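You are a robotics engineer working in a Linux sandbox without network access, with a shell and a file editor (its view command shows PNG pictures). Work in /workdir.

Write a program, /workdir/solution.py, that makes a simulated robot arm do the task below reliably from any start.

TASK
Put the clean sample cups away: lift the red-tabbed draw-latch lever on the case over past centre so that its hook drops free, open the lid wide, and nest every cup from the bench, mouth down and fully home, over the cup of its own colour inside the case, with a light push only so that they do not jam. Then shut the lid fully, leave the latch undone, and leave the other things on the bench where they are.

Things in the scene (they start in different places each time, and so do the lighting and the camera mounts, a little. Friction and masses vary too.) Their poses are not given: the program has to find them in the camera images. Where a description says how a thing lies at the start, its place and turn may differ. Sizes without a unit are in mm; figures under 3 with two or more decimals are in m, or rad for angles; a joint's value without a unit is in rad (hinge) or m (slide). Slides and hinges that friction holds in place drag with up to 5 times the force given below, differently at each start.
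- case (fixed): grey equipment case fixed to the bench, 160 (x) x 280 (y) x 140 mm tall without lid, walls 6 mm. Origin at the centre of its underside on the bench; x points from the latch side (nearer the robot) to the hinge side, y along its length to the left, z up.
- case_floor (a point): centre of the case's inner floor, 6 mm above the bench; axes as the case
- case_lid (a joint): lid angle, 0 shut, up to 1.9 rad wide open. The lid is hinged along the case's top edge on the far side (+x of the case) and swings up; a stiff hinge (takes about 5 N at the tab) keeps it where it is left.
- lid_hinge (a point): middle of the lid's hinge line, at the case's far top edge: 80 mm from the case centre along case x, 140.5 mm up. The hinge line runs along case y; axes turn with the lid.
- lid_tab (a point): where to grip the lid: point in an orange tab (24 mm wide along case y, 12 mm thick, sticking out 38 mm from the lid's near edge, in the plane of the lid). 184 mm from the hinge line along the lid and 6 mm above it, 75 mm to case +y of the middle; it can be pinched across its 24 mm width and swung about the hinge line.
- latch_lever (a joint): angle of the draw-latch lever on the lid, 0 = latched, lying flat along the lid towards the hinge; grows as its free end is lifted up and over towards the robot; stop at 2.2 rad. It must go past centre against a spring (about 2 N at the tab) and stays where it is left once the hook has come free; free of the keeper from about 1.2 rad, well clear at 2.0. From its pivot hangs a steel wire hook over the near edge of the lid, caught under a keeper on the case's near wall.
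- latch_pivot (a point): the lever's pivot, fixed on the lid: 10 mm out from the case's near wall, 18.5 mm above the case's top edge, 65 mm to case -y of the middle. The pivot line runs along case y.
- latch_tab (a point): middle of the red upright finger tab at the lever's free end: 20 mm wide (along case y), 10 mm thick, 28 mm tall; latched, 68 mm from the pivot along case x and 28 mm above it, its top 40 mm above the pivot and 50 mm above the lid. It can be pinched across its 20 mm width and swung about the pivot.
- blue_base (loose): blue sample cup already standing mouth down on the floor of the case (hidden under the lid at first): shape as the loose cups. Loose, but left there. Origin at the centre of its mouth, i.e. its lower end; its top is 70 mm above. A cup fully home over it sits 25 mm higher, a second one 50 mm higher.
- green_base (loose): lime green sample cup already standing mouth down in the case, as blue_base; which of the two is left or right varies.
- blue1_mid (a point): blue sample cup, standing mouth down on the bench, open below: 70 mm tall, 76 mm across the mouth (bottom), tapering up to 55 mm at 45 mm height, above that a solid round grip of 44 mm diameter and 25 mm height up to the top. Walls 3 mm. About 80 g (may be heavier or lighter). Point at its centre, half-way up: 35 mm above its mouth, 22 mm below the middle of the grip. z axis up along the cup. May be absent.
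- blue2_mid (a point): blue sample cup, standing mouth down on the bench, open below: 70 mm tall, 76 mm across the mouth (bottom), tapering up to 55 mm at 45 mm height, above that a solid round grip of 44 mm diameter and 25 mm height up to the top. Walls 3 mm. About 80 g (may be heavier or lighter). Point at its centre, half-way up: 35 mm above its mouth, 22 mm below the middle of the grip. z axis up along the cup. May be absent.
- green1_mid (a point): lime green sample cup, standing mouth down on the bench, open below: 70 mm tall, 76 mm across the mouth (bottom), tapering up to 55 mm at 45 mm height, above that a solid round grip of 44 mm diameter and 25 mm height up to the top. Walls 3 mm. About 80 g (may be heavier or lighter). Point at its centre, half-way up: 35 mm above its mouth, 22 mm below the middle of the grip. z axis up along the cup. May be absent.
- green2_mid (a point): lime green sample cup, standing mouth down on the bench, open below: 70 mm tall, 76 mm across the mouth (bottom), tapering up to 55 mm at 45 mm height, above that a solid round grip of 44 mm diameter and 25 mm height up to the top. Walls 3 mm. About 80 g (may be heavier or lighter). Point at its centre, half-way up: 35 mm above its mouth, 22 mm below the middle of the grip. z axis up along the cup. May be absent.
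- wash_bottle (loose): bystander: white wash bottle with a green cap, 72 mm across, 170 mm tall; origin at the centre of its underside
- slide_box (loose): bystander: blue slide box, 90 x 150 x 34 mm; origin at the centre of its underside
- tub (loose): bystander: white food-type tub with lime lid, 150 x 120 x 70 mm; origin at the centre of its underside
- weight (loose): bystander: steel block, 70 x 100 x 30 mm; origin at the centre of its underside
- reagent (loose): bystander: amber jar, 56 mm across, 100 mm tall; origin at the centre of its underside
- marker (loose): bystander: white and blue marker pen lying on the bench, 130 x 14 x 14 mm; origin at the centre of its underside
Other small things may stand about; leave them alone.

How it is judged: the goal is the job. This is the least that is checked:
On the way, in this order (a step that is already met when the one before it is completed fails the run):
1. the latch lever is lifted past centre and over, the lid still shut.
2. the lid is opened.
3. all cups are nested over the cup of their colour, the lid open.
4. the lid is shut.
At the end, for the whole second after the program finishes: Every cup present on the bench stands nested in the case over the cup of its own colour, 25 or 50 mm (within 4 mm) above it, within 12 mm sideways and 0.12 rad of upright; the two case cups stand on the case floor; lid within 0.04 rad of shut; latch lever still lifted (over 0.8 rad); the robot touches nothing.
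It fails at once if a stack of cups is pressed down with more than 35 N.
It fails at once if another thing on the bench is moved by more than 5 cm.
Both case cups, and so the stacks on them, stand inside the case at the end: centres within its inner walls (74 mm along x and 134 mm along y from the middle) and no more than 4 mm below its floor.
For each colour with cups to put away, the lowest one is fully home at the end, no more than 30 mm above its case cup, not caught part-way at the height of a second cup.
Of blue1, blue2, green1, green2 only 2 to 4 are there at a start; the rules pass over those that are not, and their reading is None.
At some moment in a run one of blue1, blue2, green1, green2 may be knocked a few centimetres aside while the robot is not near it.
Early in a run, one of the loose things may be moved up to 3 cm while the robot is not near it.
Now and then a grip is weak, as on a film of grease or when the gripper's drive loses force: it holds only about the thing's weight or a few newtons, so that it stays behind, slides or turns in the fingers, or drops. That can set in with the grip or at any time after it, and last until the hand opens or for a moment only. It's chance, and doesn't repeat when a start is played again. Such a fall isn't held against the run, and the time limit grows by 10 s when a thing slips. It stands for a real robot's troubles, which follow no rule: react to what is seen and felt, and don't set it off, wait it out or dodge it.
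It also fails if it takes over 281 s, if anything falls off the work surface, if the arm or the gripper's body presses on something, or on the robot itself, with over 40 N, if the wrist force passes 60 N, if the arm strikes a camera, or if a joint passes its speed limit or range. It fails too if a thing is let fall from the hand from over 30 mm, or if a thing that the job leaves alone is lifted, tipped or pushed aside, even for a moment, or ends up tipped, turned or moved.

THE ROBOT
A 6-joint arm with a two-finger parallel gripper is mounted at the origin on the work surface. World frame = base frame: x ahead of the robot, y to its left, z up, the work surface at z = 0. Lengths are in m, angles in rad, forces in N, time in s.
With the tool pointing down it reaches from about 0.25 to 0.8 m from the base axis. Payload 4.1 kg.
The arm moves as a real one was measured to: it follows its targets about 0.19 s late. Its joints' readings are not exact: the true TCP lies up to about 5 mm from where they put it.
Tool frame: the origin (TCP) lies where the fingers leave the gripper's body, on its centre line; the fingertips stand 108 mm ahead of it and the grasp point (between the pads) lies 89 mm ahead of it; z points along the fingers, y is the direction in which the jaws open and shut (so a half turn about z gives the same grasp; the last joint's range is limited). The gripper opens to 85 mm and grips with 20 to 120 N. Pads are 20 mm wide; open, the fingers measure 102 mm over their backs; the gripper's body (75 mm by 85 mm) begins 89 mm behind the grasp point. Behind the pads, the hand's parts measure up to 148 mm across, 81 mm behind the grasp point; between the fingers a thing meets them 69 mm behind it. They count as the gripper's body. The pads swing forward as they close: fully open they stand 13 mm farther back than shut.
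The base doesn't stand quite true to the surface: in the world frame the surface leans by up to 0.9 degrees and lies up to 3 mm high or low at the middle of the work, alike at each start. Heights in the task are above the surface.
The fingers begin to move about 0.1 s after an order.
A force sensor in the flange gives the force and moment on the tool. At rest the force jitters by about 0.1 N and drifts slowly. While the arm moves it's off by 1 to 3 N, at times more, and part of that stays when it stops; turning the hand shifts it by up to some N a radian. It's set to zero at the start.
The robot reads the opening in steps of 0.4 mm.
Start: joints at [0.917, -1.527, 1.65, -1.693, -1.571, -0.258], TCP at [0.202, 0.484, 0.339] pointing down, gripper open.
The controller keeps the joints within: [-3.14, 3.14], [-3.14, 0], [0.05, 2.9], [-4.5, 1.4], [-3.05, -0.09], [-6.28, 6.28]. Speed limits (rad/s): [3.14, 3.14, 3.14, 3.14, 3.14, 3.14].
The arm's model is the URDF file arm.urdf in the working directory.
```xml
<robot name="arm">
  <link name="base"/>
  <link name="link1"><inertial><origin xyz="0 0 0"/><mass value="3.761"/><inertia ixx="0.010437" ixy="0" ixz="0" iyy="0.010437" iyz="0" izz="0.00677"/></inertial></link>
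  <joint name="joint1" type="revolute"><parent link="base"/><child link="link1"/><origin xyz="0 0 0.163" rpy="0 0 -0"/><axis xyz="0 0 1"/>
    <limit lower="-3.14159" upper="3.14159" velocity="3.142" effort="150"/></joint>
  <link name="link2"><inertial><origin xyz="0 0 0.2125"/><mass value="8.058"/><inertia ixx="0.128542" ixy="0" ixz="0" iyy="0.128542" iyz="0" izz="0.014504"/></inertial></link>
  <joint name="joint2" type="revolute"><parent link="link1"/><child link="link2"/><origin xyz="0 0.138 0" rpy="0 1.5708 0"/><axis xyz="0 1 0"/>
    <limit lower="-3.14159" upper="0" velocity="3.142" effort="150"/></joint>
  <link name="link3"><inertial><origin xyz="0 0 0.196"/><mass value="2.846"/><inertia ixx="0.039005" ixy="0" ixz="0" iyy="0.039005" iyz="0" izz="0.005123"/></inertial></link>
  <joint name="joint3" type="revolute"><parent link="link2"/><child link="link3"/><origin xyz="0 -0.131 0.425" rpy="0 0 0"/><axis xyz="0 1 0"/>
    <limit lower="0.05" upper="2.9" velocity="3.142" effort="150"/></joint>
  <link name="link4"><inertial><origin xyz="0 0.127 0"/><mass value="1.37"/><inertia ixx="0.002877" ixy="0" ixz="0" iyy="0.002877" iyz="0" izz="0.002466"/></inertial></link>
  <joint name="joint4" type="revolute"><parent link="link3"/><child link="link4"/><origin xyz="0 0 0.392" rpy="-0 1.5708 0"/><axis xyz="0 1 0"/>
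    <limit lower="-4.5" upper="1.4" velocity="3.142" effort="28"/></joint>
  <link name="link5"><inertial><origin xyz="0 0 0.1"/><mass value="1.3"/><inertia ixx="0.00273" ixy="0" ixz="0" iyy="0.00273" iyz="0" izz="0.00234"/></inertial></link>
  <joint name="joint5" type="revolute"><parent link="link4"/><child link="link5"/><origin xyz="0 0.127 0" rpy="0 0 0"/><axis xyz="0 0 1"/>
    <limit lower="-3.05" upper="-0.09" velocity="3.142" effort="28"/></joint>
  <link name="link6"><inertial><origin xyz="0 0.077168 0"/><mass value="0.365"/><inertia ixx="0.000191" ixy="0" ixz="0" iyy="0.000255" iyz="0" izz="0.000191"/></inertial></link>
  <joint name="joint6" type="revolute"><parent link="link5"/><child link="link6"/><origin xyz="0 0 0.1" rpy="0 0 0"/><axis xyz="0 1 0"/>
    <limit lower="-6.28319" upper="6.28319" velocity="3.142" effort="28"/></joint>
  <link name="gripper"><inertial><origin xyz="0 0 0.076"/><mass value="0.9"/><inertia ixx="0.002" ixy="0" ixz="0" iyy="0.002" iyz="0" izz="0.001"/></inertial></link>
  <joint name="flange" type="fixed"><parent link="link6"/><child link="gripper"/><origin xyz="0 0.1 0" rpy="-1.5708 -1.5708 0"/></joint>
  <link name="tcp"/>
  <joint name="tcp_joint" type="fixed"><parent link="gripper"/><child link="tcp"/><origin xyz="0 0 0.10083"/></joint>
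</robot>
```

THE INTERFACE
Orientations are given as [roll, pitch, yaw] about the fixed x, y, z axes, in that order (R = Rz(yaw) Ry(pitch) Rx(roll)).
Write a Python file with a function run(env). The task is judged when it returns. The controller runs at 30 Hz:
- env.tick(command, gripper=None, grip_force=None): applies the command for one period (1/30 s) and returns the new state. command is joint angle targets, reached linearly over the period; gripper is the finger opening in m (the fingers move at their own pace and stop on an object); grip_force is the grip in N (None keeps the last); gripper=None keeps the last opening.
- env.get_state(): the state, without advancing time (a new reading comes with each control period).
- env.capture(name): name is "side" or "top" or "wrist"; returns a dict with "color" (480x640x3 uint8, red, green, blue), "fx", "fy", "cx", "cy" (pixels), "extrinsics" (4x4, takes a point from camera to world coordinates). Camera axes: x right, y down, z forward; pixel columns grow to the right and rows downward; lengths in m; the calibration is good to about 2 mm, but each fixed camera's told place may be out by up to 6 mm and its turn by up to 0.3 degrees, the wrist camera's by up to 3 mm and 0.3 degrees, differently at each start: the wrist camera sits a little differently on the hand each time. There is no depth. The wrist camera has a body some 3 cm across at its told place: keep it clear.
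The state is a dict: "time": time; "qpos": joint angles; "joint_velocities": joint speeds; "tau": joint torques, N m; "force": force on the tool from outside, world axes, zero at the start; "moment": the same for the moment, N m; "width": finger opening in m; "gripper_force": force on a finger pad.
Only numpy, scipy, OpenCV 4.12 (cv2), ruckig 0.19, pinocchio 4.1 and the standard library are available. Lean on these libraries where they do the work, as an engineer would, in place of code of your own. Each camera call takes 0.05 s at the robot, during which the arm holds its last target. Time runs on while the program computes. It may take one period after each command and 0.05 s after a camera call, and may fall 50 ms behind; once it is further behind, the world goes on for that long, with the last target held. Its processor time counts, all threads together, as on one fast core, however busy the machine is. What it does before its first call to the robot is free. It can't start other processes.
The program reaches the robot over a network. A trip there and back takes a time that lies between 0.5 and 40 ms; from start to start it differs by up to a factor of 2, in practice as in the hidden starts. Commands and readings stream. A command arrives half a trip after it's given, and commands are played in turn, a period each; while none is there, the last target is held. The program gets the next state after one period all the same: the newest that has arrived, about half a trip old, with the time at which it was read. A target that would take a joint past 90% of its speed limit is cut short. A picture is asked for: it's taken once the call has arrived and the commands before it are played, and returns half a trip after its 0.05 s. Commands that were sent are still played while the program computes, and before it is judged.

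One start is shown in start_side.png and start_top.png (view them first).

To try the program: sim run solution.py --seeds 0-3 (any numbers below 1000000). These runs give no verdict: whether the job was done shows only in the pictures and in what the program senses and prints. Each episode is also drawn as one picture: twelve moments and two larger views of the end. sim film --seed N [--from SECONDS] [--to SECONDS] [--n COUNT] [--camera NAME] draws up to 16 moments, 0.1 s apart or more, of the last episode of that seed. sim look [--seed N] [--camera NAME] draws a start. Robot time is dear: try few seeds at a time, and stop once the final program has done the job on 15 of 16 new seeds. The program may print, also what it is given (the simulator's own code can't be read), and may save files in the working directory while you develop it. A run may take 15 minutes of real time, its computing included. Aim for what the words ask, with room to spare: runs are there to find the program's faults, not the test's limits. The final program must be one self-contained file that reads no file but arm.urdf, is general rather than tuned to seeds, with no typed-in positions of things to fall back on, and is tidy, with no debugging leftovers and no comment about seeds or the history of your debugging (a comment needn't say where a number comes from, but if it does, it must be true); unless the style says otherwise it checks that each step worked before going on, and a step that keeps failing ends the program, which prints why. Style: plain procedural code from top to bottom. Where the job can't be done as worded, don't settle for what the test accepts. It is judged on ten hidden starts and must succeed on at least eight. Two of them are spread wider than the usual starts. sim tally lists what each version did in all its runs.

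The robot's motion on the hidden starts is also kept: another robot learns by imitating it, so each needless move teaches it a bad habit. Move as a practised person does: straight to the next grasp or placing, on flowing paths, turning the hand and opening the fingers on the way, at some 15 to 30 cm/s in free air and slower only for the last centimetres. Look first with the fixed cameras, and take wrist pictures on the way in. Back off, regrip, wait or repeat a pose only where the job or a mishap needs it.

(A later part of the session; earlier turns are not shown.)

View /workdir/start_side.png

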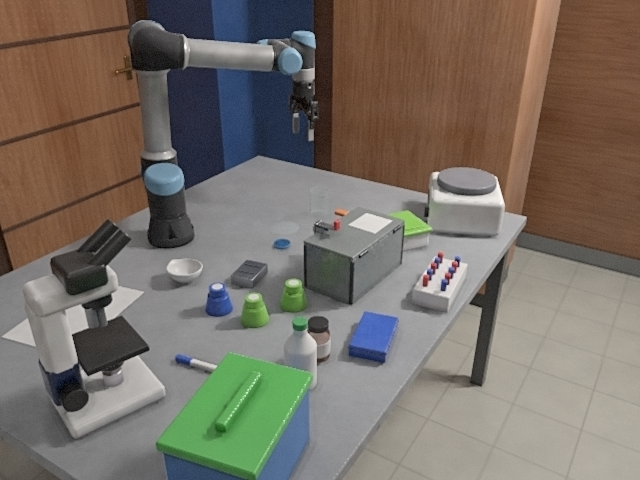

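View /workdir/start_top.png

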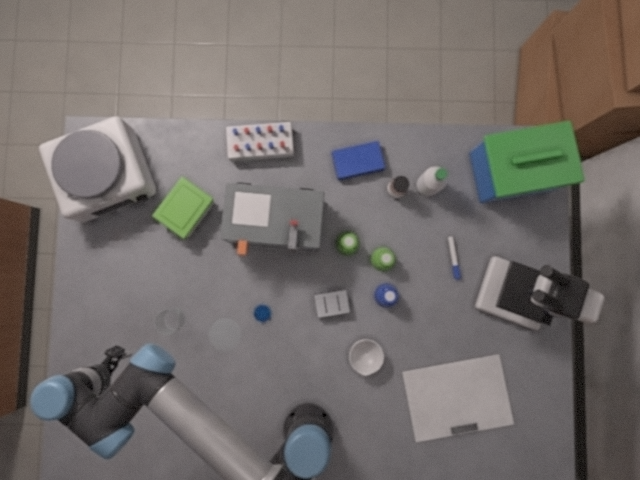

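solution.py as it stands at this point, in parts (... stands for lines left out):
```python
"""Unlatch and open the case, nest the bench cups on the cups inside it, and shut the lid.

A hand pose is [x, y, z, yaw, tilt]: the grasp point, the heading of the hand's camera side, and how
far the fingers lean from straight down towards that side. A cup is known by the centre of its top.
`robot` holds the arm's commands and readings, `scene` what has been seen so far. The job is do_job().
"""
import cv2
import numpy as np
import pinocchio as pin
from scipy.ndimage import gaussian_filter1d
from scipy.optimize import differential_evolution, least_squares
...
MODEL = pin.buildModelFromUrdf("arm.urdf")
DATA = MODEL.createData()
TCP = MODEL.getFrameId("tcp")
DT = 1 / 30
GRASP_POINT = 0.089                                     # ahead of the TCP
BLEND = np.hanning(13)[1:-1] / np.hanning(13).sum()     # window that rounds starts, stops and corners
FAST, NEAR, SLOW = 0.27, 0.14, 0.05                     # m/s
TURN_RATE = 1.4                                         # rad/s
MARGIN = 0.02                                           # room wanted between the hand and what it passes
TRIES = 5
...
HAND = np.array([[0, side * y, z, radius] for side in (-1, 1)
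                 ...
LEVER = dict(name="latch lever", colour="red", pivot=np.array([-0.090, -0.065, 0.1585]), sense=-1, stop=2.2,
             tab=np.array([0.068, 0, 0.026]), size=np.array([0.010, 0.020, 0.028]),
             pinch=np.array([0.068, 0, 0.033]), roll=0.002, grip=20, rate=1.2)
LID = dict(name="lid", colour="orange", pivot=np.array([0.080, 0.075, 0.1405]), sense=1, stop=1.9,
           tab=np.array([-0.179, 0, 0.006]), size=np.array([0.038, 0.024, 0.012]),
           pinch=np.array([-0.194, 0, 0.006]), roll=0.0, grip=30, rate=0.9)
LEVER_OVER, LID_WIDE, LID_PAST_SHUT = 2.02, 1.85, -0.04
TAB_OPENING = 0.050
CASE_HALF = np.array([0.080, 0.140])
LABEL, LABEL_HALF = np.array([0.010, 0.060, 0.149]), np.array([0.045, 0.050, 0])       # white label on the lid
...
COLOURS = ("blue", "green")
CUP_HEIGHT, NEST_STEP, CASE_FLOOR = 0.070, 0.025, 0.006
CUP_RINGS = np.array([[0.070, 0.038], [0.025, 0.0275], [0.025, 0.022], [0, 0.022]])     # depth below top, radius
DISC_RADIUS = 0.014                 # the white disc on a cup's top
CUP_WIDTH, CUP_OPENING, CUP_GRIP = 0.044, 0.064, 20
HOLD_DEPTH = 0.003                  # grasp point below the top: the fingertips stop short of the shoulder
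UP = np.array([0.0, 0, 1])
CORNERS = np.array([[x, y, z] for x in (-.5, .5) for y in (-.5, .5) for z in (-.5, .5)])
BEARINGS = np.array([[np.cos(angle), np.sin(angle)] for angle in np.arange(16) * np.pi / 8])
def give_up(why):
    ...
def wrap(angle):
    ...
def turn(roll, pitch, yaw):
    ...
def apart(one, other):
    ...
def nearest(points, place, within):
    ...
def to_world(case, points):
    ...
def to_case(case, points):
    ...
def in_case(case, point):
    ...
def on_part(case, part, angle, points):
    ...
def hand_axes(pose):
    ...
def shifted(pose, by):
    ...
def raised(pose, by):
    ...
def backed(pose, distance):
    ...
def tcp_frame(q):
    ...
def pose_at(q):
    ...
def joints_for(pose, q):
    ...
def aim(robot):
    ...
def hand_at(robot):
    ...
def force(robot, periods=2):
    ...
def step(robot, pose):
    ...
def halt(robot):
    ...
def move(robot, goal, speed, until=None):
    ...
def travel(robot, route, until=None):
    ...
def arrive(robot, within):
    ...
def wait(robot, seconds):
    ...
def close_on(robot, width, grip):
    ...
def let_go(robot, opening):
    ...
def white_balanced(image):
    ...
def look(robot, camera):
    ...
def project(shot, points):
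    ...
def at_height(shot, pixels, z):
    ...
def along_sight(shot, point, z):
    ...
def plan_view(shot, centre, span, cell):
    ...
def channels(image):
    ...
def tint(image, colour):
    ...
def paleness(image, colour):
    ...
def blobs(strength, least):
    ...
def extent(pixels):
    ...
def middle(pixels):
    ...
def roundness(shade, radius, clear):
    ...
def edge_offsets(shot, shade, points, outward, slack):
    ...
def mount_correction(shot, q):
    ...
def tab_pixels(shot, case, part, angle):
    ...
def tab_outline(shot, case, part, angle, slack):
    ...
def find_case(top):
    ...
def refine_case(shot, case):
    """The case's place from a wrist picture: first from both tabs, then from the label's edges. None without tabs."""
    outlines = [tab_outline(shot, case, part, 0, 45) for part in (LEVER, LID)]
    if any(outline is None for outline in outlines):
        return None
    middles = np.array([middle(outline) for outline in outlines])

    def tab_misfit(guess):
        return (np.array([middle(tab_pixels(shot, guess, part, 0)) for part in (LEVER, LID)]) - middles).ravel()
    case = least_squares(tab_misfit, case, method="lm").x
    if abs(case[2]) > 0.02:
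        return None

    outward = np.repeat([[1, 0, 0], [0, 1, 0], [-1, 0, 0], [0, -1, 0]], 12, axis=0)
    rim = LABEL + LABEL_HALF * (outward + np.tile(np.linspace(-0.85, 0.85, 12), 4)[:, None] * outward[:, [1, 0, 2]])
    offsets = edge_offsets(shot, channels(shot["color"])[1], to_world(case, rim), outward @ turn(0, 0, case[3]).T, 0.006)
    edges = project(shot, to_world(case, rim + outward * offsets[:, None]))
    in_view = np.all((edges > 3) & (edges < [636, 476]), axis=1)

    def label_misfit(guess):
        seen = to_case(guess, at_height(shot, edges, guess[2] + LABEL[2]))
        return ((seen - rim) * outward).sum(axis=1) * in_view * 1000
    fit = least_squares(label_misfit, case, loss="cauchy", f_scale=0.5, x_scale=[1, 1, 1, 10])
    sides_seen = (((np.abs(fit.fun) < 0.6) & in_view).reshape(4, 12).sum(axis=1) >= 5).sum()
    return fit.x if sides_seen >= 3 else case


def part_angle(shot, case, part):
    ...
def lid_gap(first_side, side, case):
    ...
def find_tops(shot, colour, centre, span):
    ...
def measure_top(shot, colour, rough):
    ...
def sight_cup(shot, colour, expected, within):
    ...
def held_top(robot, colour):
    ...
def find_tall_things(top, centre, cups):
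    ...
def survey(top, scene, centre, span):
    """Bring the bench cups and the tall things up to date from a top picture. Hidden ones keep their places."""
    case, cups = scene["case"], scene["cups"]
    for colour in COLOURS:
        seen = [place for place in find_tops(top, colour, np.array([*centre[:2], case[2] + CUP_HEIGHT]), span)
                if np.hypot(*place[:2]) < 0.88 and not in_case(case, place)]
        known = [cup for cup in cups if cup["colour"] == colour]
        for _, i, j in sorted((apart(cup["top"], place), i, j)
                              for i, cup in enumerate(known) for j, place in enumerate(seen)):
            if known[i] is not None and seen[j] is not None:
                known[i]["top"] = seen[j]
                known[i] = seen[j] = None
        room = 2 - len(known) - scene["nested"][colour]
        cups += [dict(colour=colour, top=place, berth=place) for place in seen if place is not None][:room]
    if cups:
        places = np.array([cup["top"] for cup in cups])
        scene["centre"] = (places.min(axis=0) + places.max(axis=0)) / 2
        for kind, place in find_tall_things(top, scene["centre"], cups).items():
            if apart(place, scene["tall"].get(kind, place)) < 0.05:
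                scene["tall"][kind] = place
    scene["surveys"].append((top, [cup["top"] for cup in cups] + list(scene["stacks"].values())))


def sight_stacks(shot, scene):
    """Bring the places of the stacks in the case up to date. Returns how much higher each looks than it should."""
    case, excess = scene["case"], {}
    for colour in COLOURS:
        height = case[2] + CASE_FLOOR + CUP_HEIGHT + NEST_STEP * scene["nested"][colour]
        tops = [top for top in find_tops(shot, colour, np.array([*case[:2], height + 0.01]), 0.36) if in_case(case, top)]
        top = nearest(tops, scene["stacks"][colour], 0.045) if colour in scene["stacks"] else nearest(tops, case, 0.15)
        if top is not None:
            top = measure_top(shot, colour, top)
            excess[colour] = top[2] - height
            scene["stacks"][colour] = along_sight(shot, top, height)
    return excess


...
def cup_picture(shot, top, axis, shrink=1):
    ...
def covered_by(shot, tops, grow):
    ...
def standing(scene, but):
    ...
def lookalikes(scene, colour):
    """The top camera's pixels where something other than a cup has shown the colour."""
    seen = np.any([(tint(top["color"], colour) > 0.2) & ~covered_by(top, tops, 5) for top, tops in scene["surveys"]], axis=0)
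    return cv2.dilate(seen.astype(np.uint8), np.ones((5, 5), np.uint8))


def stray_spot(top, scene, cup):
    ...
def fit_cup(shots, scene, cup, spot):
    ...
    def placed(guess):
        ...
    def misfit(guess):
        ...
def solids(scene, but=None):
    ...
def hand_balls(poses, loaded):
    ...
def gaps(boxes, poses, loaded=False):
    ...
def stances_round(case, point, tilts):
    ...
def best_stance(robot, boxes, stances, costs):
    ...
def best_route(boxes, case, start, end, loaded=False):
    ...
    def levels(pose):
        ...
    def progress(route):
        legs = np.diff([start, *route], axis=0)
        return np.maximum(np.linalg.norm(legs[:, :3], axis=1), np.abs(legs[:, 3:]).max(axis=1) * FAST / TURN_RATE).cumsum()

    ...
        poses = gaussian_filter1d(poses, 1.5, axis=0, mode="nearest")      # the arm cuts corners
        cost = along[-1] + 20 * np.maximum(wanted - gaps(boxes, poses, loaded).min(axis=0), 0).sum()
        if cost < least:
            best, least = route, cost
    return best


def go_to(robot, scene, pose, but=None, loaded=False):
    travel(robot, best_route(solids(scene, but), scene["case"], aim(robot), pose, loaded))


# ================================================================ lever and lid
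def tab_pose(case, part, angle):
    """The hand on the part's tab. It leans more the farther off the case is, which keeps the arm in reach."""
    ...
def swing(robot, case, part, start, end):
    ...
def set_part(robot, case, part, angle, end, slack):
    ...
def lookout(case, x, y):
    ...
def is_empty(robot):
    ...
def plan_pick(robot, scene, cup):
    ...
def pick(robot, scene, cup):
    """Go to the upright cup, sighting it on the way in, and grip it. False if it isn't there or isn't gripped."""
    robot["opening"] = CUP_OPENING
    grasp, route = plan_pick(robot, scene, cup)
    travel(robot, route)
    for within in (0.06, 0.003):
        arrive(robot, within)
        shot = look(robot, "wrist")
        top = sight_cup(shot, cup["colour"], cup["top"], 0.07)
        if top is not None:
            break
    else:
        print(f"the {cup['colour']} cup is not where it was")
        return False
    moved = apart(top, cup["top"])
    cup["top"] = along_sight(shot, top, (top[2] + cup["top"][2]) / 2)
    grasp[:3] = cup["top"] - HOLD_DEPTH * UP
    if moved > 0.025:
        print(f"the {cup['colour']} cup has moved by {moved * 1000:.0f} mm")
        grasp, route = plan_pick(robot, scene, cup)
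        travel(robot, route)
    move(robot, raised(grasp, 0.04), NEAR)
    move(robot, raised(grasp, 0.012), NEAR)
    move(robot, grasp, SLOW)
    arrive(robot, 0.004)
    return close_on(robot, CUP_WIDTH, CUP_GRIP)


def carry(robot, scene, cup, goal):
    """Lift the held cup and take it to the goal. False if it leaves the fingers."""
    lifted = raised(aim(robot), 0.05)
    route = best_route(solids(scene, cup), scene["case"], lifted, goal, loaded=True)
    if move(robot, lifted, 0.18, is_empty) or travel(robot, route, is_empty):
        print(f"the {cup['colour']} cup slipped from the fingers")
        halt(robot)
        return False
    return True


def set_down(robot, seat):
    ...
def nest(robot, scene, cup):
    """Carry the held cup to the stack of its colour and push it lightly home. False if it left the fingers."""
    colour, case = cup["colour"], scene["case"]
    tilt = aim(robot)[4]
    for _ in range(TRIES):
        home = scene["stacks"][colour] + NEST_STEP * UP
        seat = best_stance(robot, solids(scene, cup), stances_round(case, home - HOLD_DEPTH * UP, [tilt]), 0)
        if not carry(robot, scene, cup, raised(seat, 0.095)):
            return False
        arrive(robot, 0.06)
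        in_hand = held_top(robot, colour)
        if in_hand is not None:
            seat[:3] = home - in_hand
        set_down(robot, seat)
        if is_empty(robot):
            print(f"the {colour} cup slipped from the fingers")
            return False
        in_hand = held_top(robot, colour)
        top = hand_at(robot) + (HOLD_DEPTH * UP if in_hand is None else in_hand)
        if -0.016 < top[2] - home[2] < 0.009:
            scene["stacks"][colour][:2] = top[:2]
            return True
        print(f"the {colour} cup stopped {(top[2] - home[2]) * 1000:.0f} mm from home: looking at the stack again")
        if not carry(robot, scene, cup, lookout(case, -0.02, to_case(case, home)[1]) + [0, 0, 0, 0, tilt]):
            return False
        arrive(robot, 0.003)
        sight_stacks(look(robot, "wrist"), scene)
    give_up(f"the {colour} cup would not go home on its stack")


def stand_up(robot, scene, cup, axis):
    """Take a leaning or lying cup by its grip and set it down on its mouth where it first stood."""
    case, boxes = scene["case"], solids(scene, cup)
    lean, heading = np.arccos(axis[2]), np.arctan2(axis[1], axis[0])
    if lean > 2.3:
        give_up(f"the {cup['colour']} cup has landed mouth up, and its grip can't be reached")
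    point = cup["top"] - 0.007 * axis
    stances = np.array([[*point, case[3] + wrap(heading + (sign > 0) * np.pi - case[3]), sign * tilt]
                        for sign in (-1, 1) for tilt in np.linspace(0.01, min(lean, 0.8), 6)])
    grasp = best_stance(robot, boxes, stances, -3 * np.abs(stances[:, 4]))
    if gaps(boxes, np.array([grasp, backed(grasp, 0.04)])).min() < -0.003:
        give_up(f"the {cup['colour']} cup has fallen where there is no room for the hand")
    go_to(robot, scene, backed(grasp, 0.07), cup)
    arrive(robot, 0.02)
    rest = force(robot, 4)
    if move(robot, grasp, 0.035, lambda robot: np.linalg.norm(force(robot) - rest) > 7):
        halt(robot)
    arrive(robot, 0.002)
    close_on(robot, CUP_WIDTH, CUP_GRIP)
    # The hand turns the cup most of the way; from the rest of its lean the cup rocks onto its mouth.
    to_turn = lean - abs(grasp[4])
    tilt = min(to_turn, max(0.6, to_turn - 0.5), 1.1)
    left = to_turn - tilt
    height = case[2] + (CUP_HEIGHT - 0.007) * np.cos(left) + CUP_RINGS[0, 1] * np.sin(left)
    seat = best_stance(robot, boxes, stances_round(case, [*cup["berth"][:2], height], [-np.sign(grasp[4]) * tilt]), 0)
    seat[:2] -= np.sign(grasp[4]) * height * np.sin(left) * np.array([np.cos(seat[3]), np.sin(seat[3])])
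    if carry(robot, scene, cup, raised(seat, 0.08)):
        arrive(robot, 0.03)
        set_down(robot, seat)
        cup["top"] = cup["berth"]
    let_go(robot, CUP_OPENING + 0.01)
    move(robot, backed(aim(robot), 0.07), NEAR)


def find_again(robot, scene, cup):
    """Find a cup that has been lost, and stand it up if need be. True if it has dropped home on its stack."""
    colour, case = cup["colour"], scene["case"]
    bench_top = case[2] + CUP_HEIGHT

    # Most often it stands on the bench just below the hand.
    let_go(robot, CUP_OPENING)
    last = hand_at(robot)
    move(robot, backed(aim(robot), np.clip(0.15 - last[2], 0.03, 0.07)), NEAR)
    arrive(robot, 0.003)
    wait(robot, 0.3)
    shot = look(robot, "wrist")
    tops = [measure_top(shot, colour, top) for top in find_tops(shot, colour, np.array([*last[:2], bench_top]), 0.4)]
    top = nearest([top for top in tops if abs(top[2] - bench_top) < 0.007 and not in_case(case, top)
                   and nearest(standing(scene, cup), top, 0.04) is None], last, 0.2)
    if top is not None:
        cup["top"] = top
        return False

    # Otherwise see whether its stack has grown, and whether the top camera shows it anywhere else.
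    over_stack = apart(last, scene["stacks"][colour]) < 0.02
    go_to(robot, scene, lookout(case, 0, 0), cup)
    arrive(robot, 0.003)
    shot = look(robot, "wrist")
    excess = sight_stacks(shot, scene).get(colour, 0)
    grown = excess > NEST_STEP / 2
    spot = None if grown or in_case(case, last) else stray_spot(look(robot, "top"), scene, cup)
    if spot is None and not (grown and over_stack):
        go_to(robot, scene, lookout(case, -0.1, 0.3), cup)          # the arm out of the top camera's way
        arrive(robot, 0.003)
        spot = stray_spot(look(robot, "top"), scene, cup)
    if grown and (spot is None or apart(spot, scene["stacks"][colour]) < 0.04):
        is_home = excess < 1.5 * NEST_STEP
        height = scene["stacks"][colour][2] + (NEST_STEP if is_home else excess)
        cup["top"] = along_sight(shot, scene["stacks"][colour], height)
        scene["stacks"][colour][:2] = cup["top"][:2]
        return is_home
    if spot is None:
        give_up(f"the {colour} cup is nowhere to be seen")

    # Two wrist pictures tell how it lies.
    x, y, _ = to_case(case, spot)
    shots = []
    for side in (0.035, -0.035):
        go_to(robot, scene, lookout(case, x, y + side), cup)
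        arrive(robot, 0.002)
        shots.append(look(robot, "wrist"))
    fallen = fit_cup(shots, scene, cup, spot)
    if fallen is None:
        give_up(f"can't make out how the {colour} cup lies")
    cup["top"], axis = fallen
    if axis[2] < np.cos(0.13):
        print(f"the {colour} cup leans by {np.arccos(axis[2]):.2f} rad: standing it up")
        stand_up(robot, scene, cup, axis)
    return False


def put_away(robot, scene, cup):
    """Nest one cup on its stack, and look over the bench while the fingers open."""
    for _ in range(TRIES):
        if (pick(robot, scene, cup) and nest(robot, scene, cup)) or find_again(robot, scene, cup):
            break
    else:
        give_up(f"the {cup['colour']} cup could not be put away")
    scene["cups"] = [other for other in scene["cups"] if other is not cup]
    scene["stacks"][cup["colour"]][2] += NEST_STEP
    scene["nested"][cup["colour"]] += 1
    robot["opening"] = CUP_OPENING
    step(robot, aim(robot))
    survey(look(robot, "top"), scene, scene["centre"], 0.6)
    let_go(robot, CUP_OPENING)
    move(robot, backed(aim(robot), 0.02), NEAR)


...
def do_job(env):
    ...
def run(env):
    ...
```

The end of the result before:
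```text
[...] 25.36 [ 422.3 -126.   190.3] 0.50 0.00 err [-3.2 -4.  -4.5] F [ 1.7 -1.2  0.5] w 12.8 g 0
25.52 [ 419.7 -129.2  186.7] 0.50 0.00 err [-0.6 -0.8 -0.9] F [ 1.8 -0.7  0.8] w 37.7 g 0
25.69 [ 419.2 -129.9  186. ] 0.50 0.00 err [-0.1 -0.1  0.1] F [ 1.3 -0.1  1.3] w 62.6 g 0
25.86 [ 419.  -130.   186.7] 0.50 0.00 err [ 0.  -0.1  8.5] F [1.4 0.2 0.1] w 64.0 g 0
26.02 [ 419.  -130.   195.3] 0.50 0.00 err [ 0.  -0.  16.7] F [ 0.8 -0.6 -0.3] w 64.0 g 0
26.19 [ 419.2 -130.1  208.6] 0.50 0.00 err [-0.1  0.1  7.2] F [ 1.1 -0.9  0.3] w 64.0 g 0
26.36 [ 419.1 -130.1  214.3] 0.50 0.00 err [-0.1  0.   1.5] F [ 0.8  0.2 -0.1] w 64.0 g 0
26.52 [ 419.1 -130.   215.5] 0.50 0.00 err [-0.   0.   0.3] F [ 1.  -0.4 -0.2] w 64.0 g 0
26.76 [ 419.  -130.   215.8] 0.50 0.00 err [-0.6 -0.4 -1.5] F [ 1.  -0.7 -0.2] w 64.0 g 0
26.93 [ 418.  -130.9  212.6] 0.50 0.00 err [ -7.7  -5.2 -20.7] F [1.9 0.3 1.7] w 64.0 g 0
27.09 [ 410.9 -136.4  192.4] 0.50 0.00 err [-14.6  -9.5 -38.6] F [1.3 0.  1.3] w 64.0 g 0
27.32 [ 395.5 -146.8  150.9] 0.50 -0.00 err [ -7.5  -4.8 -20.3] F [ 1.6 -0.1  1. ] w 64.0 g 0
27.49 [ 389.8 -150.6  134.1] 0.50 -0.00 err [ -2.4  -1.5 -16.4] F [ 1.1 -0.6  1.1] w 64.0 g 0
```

```bash
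cd /workdir; python3 - <<'E'
s=open('solution.py').read()
def rep(a,b):
    global s
    assert s.count(a)==1,a
    s=s.replace(a,b)
rep('''cup slipped from the fingers")
        halt(robot)
        return False
    return True
''','''cup slipped from the fingers")
        robot["trail"][:] = BLEND @ robot["trail"]
        return False
    return True
''')
rep('''    """Find a cup that has been lost, and stand it up if need be. True if it has dropped home on its stack."""''','''    """Find a cup that has been lost and stand it up if need be. Returns "loose", "home" or "no cup"."""''')
rep('''        cup["top"] = top
        return False
''','''        cup["top"] = top
        return "loose"
''')
rep('''        return is_home
    if spot is None:
        give_up(f"the {colour} cup is nowhere to be seen")
''','''        return "home" if is_home else "loose"
    if spot is None:
        if cup["sighted"]:
            give_up(f"the {colour} cup is nowhere to be seen")
        print(f"what looked like a {colour} cup from above is not one")
        return "no cup"
''')
rep('''        stand_up(robot, scene, cup, axis)
    return False
''','''        stand_up(robot, scene, cup, axis)
    return "loose"
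''')
rep("top=place, berth=place)","top=place, berth=place, sighted=False)")
rep('''    moved = apart(top, cup["top"])
''','''    moved, cup["sighted"] = apart(top, cup["top"]), True
''')
rep('''        if (pick(robot, scene, cup) and nest(robot, scene, cup)) or find_again(robot, scene, cup):
            break
''','''        outcome = "home" if pick(robot, scene, cup) and nest(robot, scene, cup) else find_again(robot, scene, cup)
        if outcome != "loose":
            break
''')
rep('''if other is not cup]
    scene["stacks"]''','''if other is not cup]
    if outcome == "no cup":
        return
    scene["stacks"]''')
rep('''`robot` holds the arm's commands and readings, `scene` what has been seen so far. The job is do_job().''','''`robot` holds the arm's commands and readings, `scene` what has been seen so far; a cup's `berth` is where
it first stood. The job itself is do_job(), at the end.''')
rep('''    seen = np.any([(tint(top["color"], colour) > 0.2) & ~covered_by(top, tops, 5) for top, tops in scene["surveys"]], axis=0)
''','''    seen = np.any([(tint(top["color"], colour) > 0.2) & ~covered_by(top, tops, 5)
                   for top, tops in scene["surveys"]], axis=0)
''')
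rep('''        return np.maximum(np.linalg.norm(legs[:, :3], axis=1), np.abs(legs[:, 3:]).max(axis=1) * FAST / TURN_RATE).cumsum()
''','''        turning = np.abs(legs[:, 3:]).max(axis=1) * FAST / TURN_RATE
        return np.maximum(np.linalg.norm(legs[:, :3], axis=1), turning).cumsum()
''')
rep('''def go_to(robot, scene, pose, but=None, loaded=False):
    travel(robot, best_route(solids(scene, but), scene["case"], aim(robot), pose, loaded))''','''def go_to(robot, scene, pose, but=None):
    travel(robot, best_route(solids(scene, but), scene["case"], aim(robot), pose))''')
rep('''    offsets = edge_offsets(shot, channels(shot["color"])[1], to_world(case, rim), outward @ turn(0, 0, case[3]).T, 0.006)
''','''    shade = channels(shot["color"])[1]
    offsets = edge_offsets(shot, shade, to_world(case, rim), outward @ turn(0, 0, case[3]).T, 0.006)
''')
rep('''        tops = [top for top in find_tops(shot, colour, np.array([*case[:2], height + 0.01]), 0.36) if in_case(case, top)]
''','''        tops = find_tops(shot, colour, np.array([*case[:2], height + 0.01]), 0.36)
        tops = [top for top in tops if in_case(case, top)]
''')
open('solution.py','w').write(s)
E
awk 'length>120{print FILENAME": "FNR": "length}' solution.py; wc -l solution.py; sed -n '/^# =* lever and lid/,$p' solution.py
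```

View /workdir/pics/part_2_104.png

```text
solution.py: 527: 122
1105 solution.py
# ================================================================ lever and lid
def tab_pose(case, part, angle):
    """The hand on the part's tab. It leans more the farther off the case is, which keeps the arm in reach."""
    lean = np.clip(0.4 + 1.5 * (np.hypot(*case[:2]) - 0.56), 0.1, 0.75)
    tilt = lean if part is LID else lean - 0.25 + 0.4 * (angle - 1.2)
    return np.array([*on_part(case, part, angle, part["pinch"]), case[3], tilt])


def swing(robot, case, part, start, end):
    """Pinch the tab, coming from just behind it, and swing it round, letting it turn between the pads."""
    width = part["size"][1]
    move(robot, backed(tab_pose(case, part, start), 0.015), NEAR)
    move(robot, tab_pose(case, part, start), SLOW)
    arrive(robot, 0.004)
    rest = force(robot, 4)
    if not close_on(robot, width, part["grip"]):
        print(f"the fingers missed the {part['name']}'s tab")
        return
    sideways = turn(0, 0, case[3])[:, 1]
    pivot = to_world(case, part["pivot"])
    way = np.sign(end - start)
    angle, yielded, drags = start, np.zeros(2), []
    while way * (end - angle) > 0:
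        # Ease off towards the end; a shutting lid creeps onto its seat.
        pace = max((end - angle) / 0.2, 0.2) if way > 0 else max((angle - 0.01) / 0.15, 0.06)
        angle += way * DT * part["rate"] * min(pace, abs(angle - start) / 0.1 + 0.4, 1)
        pose = tab_pose(case, part, angle)
        outward = (pose[:3] - pivot) / np.linalg.norm(pose[:3] - pivot)
        step(robot, shifted(pose, (yielded + [part["roll"] * (angle - start), 0]) @ [outward, sideways]))
        if robot["state"]["width"] < width - 0.007:
            print(f"the {part['name']}'s tab slipped from the fingers")
            halt(robot)
            return
        # Yield to forces across the arc. The drag along it sets the grip, and tells when a stop is met.
        spoke = (hand_at(robot) - pivot) / np.linalg.norm(hand_at(robot) - pivot)
        load = force(robot) - rest
        across = np.array([spoke @ load, sideways @ load])
        give = np.sign(across) * np.clip(np.abs(across) - 2.5, 0, 25) * 0.0003 * DT
        yielded += give
        robot["trail"][:, :3] += give @ [spoke, sideways]
        drags.append(-way * part["sense"] * np.cross(sideways, spoke) @ load)
        robot["grip"] = float(np.clip(2 * np.median(drags), part["grip"], 50))
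        near_stop = angle < 0.03 if way < 0 else angle > part["stop"] - 0.25
        if drags[-1] > 38 or (near_stop and len(drags) > 10 and drags[-1] > np.median(drags) + 5):
            halt(robot)
            return
    arrive(robot, 0.003)


def set_part(robot, case, part, angle, end, slack):
    """Swing the part from its angle to within slack of the end and let go, taking hold again if it stays behind.

    Returns the angle reached, with the open fingers still round the tab or just clear of it.
    """
    for _ in range(TRIES):
        swing(robot, case, part, angle, end)
        let_go(robot, TAB_OPENING)
        angle = part_angle(look(robot, "wrist"), case, part)
        if angle is not None and abs(angle - max(end, 0)) < slack:
            return angle
        # From straight behind, the camera looks along the tab's path; from one side it can tell the angle.
        move(robot, backed(aim(robot), 0.07), NEAR)
        for aside in ([-0.03, 0.06, 0], [0, -0.03, 0.08]):
            move(robot, shifted(aim(robot), turn(0, 0, case[3]) @ aside), NEAR)
            arrive(robot, 0.003)
            angle = part_angle(look(robot, "wrist"), case, part)
            if angle is not None:
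                break
        else:
            give_up(f"the {part['name']}'s tab is not to be seen")
        if abs(angle - max(end, 0)) < slack:
            return angle
        print(f"the {part['name']} stands at {angle:.2f} rad: taking hold again")
        above = backed(tab_pose(case, part, angle), 0.06)
        height = max(above[2], aim(robot)[2])
        travel(robot, [raised(aim(robot), height - aim(robot)[2]), raised(above, height - above[2]), above])
    give_up(f"the {part['name']} would not go to {max(end, 0):.2f} rad")


# ================================================================ cups
def lookout(case, x, y):
    """A pose from which the wrist camera looks down on that place in the case's frame, clear of the fingers."""
    return np.array([*to_world(case, [x - 0.04, y, 0.28]), case[3], 0])


def is_empty(robot):
    return robot["state"]["width"] < CUP_WIDTH - 0.008


def plan_pick(robot, scene, cup):
    """The pose for grasping the upright cup, and the way to a pose above it."""
    boxes = solids(scene, cup)
    stances = stances_round(scene["case"], cup["top"] - HOLD_DEPTH * UP, (0, -0.2))
    grasp = best_stance(robot, boxes, stances, 3 * np.abs(stances[:, 4]))
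    return grasp, best_route(boxes, scene["case"], aim(robot), raised(grasp, 0.06))


def pick(robot, scene, cup):
    """Go to the upright cup, sighting it on the way in, and grip it. False if it isn't there or isn't gripped."""
    robot["opening"] = CUP_OPENING
    grasp, route = plan_pick(robot, scene, cup)
    travel(robot, route)
    for within in (0.06, 0.003):
        arrive(robot, within)
        shot = look(robot, "wrist")
        top = sight_cup(shot, cup["colour"], cup["top"], 0.07)
        if top is not None:
            break
    else:
        print(f"the {cup['colour']} cup is not where it was")
        return False
    moved, cup["sighted"] = apart(top, cup["top"]), True
    cup["top"] = along_sight(shot, top, (top[2] + cup["top"][2]) / 2)
    grasp[:3] = cup["top"] - HOLD_DEPTH * UP
    if moved > 0.025:
        print(f"the {cup['colour']} cup has moved by {moved * 1000:.0f} mm")
        grasp, route = plan_pick(robot, scene, cup)
        travel(robot, route)
    move(robot, raised(grasp, 0.04), NEAR)
    move(robot, raised(grasp, 0.012), NEAR)
    move(robot, grasp, SLOW)
    arrive(robot, 0.004)
    return close_on(robot, CUP_WIDTH, CUP_GRIP)


def carry(robot, scene, cup, goal):
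    """Lift the held cup and take it to the goal. False if it leaves the fingers."""
    lifted = raised(aim(robot), 0.05)
    route = best_route(solids(scene, cup), scene["case"], lifted, goal, loaded=True)
    if move(robot, lifted, 0.18, is_empty) or travel(robot, route, is_empty):
        print(f"the {cup['colour']} cup slipped from the fingers")
        robot["trail"][:] = BLEND @ robot["trail"]
        return False
    return True


def set_down(robot, seat):
    """Lower the held cup to the seat, ever more slowly, until a light push meets something."""
    rest = force(robot, 4)[2]
    for height, speed, push in ((0.055, 0.18, 6), (0.02, 0.09, 5), (0.004, 0.04, 4), (-0.014, 0.01, 3)):
        if aim(robot)[2] > seat[2] + height and move(robot, raised(seat, height), speed,
                                                     lambda robot: is_empty(robot) or force(robot)[2] - rest > push):
            break
    halt(robot)


def nest(robot, scene, cup):
    """Carry the held cup to the stack of its colour and push it lightly home. False if it left the fingers."""
    colour, case = cup["colour"], scene["case"]
    tilt = aim(robot)[4]
    for _ in range(TRIES):
        home = scene["stacks"][colour] + NEST_STEP * UP
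        seat = best_stance(robot, solids(scene, cup), stances_round(case, home - HOLD_DEPTH * UP, [tilt]), 0)
        if not carry(robot, scene, cup, raised(seat, 0.095)):
            return False
        arrive(robot, 0.06)
        in_hand = held_top(robot, colour)
        if in_hand is not None:
            seat[:3] = home - in_hand
        set_down(robot, seat)
        if is_empty(robot):
            print(f"the {colour} cup slipped from the fingers")
            return False
        in_hand = held_top(robot, colour)
        top = hand_at(robot) + (HOLD_DEPTH * UP if in_hand is None else in_hand)
        if -0.016 < top[2] - home[2] < 0.009:
            scene["stacks"][colour][:2] = top[:2]
            return True
        print(f"the {colour} cup stopped {(top[2] - home[2]) * 1000:.0f} mm from home: looking at the stack again")
        if not carry(robot, scene, cup, lookout(case, -0.02, to_case(case, home)[1]) + [0, 0, 0, 0, tilt]):
            return False
        arrive(robot, 0.003)
        sight_stacks(look(robot, "wrist"), scene)
    give_up(f"the {colour} cup would not go home on its stack")


def stand_up(robot, scene, cup, axis):
    """Take a leaning or lying cup by its grip and set it down on its mouth where it first stood."""
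    case, boxes = scene["case"], solids(scene, cup)
    lean, heading = np.arccos(axis[2]), np.arctan2(axis[1], axis[0])
    if lean > 2.3:
        give_up(f"the {cup['colour']} cup has landed mouth up, and its grip can't be reached")
    point = cup["top"] - 0.007 * axis
    stances = np.array([[*point, case[3] + wrap(heading + (sign > 0) * np.pi - case[3]), sign * tilt]
                        for sign in (-1, 1) for tilt in np.linspace(0.01, min(lean, 0.8), 6)])
    grasp = best_stance(robot, boxes, stances, -3 * np.abs(stances[:, 4]))
    if gaps(boxes, np.array([grasp, backed(grasp, 0.04)])).min() < -0.003:
        give_up(f"the {cup['colour']} cup has fallen where there is no room for the hand")
    go_to(robot, scene, backed(grasp, 0.07), cup)
    arrive(robot, 0.02)
    rest = force(robot, 4)
    if move(robot, grasp, 0.035, lambda robot: np.linalg.norm(force(robot) - rest) > 7):
        halt(robot)
    arrive(robot, 0.002)
    close_on(robot, CUP_WIDTH, CUP_GRIP)
    # The hand turns the cup most of the way; from the rest of its lean the cup rocks onto its mouth.
    to_turn = lean - abs(grasp[4])
    tilt = min(to_turn, max(0.6, to_turn - 0.5), 1.1)
    left = to_turn - tilt
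    height = case[2] + (CUP_HEIGHT - 0.007) * np.cos(left) + CUP_RINGS[0, 1] * np.sin(left)
    seat = best_stance(robot, boxes, stances_round(case, [*cup["berth"][:2], height], [-np.sign(grasp[4]) * tilt]), 0)
    seat[:2] -= np.sign(grasp[4]) * height * np.sin(left) * np.array([np.cos(seat[3]), np.sin(seat[3])])
    if carry(robot, scene, cup, raised(seat, 0.08)):
        arrive(robot, 0.03)
        set_down(robot, seat)
        cup["top"] = cup["berth"]
    let_go(robot, CUP_OPENING + 0.01)
    move(robot, backed(aim(robot), 0.07), NEAR)


def find_again(robot, scene, cup):
    """Find a cup that has been lost and stand it up if need be. Returns "loose", "home" or "no cup"."""
    colour, case = cup["colour"], scene["case"]
    bench_top = case[2] + CUP_HEIGHT

    # Most often it stands on the bench just below the hand.
    let_go(robot, CUP_OPENING)
    last = hand_at(robot)
    move(robot, backed(aim(robot), np.clip(0.15 - last[2], 0.03, 0.07)), NEAR)
    arrive(robot, 0.003)
    wait(robot, 0.3)
    shot = look(robot, "wrist")
    tops = [measure_top(shot, colour, top) for top in find_tops(shot, colour, np.array([*last[:2], bench_top]), 0.4)]
    top = nearest([top for top in tops if abs(top[2] - bench_top) < 0.007 and not in_case(case, top)
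                   and nearest(standing(scene, cup), top, 0.04) is None], last, 0.2)
    if top is not None:
        cup["top"] = top
        return "loose"

    # Otherwise see whether its stack has grown, and whether the top camera shows it anywhere else.
    over_stack = apart(last, scene["stacks"][colour]) < 0.02
    go_to(robot, scene, lookout(case, 0, 0), cup)
    arrive(robot, 0.003)
    shot = look(robot, "wrist")
    excess = sight_stacks(shot, scene).get(colour, 0)
    grown = excess > NEST_STEP / 2
    spot = None if grown or in_case(case, last) else stray_spot(look(robot, "top"), scene, cup)
    if spot is None and not (grown and over_stack):
        go_to(robot, scene, lookout(case, -0.1, 0.3), cup)          # the arm out of the top camera's way
        arrive(robot, 0.003)
        spot = stray_spot(look(robot, "top"), scene, cup)
    if grown and (spot is None or apart(spot, scene["stacks"][colour]) < 0.04):
        is_home = excess < 1.5 * NEST_STEP
        height = scene["stacks"][colour][2] + (NEST_STEP if is_home else excess)
        cup["top"] = along_sight(shot, scene["stacks"][colour], height)
        scene["stacks"][colour][:2] = cup["top"][:2]
        return "home" if is_home else "loose"
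    if spot is None:
        if cup["sighted"]:
            give_up(f"the {colour} cup is nowhere to be seen")
        print(f"what looked like a {colour} cup from above is not one")
        return "no cup"

    # Two wrist pictures tell how it lies.
    x, y, _ = to_case(case, spot)
    shots = []
    for side in (0.035, -0.035):
        go_to(robot, scene, lookout(case, x, y + side), cup)
        arrive(robot, 0.002)
        shots.append(look(robot, "wrist"))
    fallen = fit_cup(shots, scene, cup, spot)
    if fallen is None:
        give_up(f"can't make out how the {colour} cup lies")
    cup["top"], axis = fallen
    if axis[2] < np.cos(0.13):
        print(f"the {colour} cup leans by {np.arccos(axis[2]):.2f} rad: standing it up")
        stand_up(robot, scene, cup, axis)
    return "loose"


def put_away(robot, scene, cup):
    """Nest one cup on its stack, and look over the bench while the fingers open."""
    for _ in range(TRIES):
        outcome = "home" if pick(robot, scene, cup) and nest(robot, scene, cup) else find_again(robot, scene, cup)
        if outcome != "loose":
            break
    else:
        give_up(f"the {cup['colour']} cup could not be put away")
    scene["cups"] = [other for other in scene["cups"] if other is not cup]
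    if outcome == "no cup":
        return
    scene["stacks"][cup["colour"]][2] += NEST_STEP
    scene["nested"][cup["colour"]] += 1
    robot["opening"] = CUP_OPENING
    step(robot, aim(robot))
    survey(look(robot, "top"), scene, scene["centre"], 0.6)
    let_go(robot, CUP_OPENING)
    move(robot, backed(aim(robot), 0.02), NEAR)


# ================================================================ the job
def do_job(env):
    state = env.get_state()
    q = np.array(state["qpos"])
    robot = dict(env=env, state=state, q=q, trail=np.tile(pose_at(q), (len(BLEND), 1)), opening=TAB_OPENING,
                 grip=CUP_GRIP, forces=np.zeros((8, 3)), mount=np.eye(4))

    # Find the case and the cups.
    top, first_side, wrist = look(robot, "top"), look(robot, "side"), look(robot, "wrist")
    robot["mount"] = mount_correction(wrist, q)
    robot["camera"] = np.linalg.inv(tcp_frame(q)) @ wrist["extrinsics"] @ robot["mount"]
    case = find_case(top)
    if case is None:
        give_up("the top camera shows no case")
    scene = dict(case=case, lid=0.0, cups=[], stacks={}, nested=dict.fromkeys(COLOURS, 0), tall={}, surveys=[])
    survey(top, scene, case, 1.5)
    if not scene["cups"]:
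        give_up("the top camera shows no cups")

    # Lift the latch lever over, sighting the case on the way in.
    move(robot, backed(tab_pose(case, LEVER, 0), 0.10), FAST)
    move(robot, backed(tab_pose(case, LEVER, 0), 0.05), NEAR)
    for within in (0.045, 0.002):
        arrive(robot, within)
        refined = refine_case(look(robot, "wrist"), case)
        if refined is not None:
            break
    else:
        give_up("the wrist camera doesn't show the case's tabs")
    case = scene["case"] = refined
    lever = set_part(robot, case, LEVER, 0, LEVER_OVER, 0.25)
    move(robot, backed(aim(robot), 0.055), NEAR)

    # Open the lid.
    move(robot, backed(tab_pose(case, LID, 0), 0.085), FAST)
    scene["lid"] = set_part(robot, case, LID, 0, LID_WIDE, 0.14)
    survey(look(robot, "top"), scene, scene["centre"], 0.6)
    move(robot, backed(aim(robot), 0.04), NEAR)

    # See the cups in the case in passing.
    move(robot, lookout(case, 0.01, -0.03), FAST)
    for within in (0.06, 0.002):
        arrive(robot, within)
        sight_stacks(look(robot, "wrist"), scene)
        if len(scene["stacks"]) == len(COLOURS):
            break
    else:
        give_up("the wrist camera doesn't show both cups in the case")

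    # Put the cups away, the nearest first so that none stands in the way of the next.
    while scene["cups"]:
        put_away(robot, scene, min(scene["cups"], key=lambda cup: apart(cup["top"], case)))

    # Shut the lid.
    move(robot, raised(aim(robot), 0.03), FAST)
    robot["opening"] = TAB_OPENING
    go_to(robot, scene, backed(tab_pose(case, LID, scene["lid"]), 0.05))
    for _ in range(TRIES):
        set_part(robot, case, LID, scene["lid"], LID_PAST_SHUT, 0.05)
        move(robot, backed(aim(robot), 0.06), NEAR)
        arrive(robot, 0.002)
        side = look(robot, "side")
        scene["lid"] = lid_gap(first_side, side, case)
        if scene["lid"] is None:
            give_up("the side camera doesn't show that the lid is shut")
        if scene["lid"] < 0.025:
            break
        print(f"the lid is still {scene['lid']:.3f} rad open: taking hold again")
    else:
        give_up("the lid would not shut fully")
    if tab_outline(side, case, LEVER, lever, 16) is None:
        give_up("the side camera doesn't show the latch lever still lifted")
    print(f"done: {sum(scene['nested'].values())} cups nested, lid shut, latch undone")


def run(env):
    try:
        do_job(env)
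    except RuntimeError as why:
        print("stopped:", why)
```

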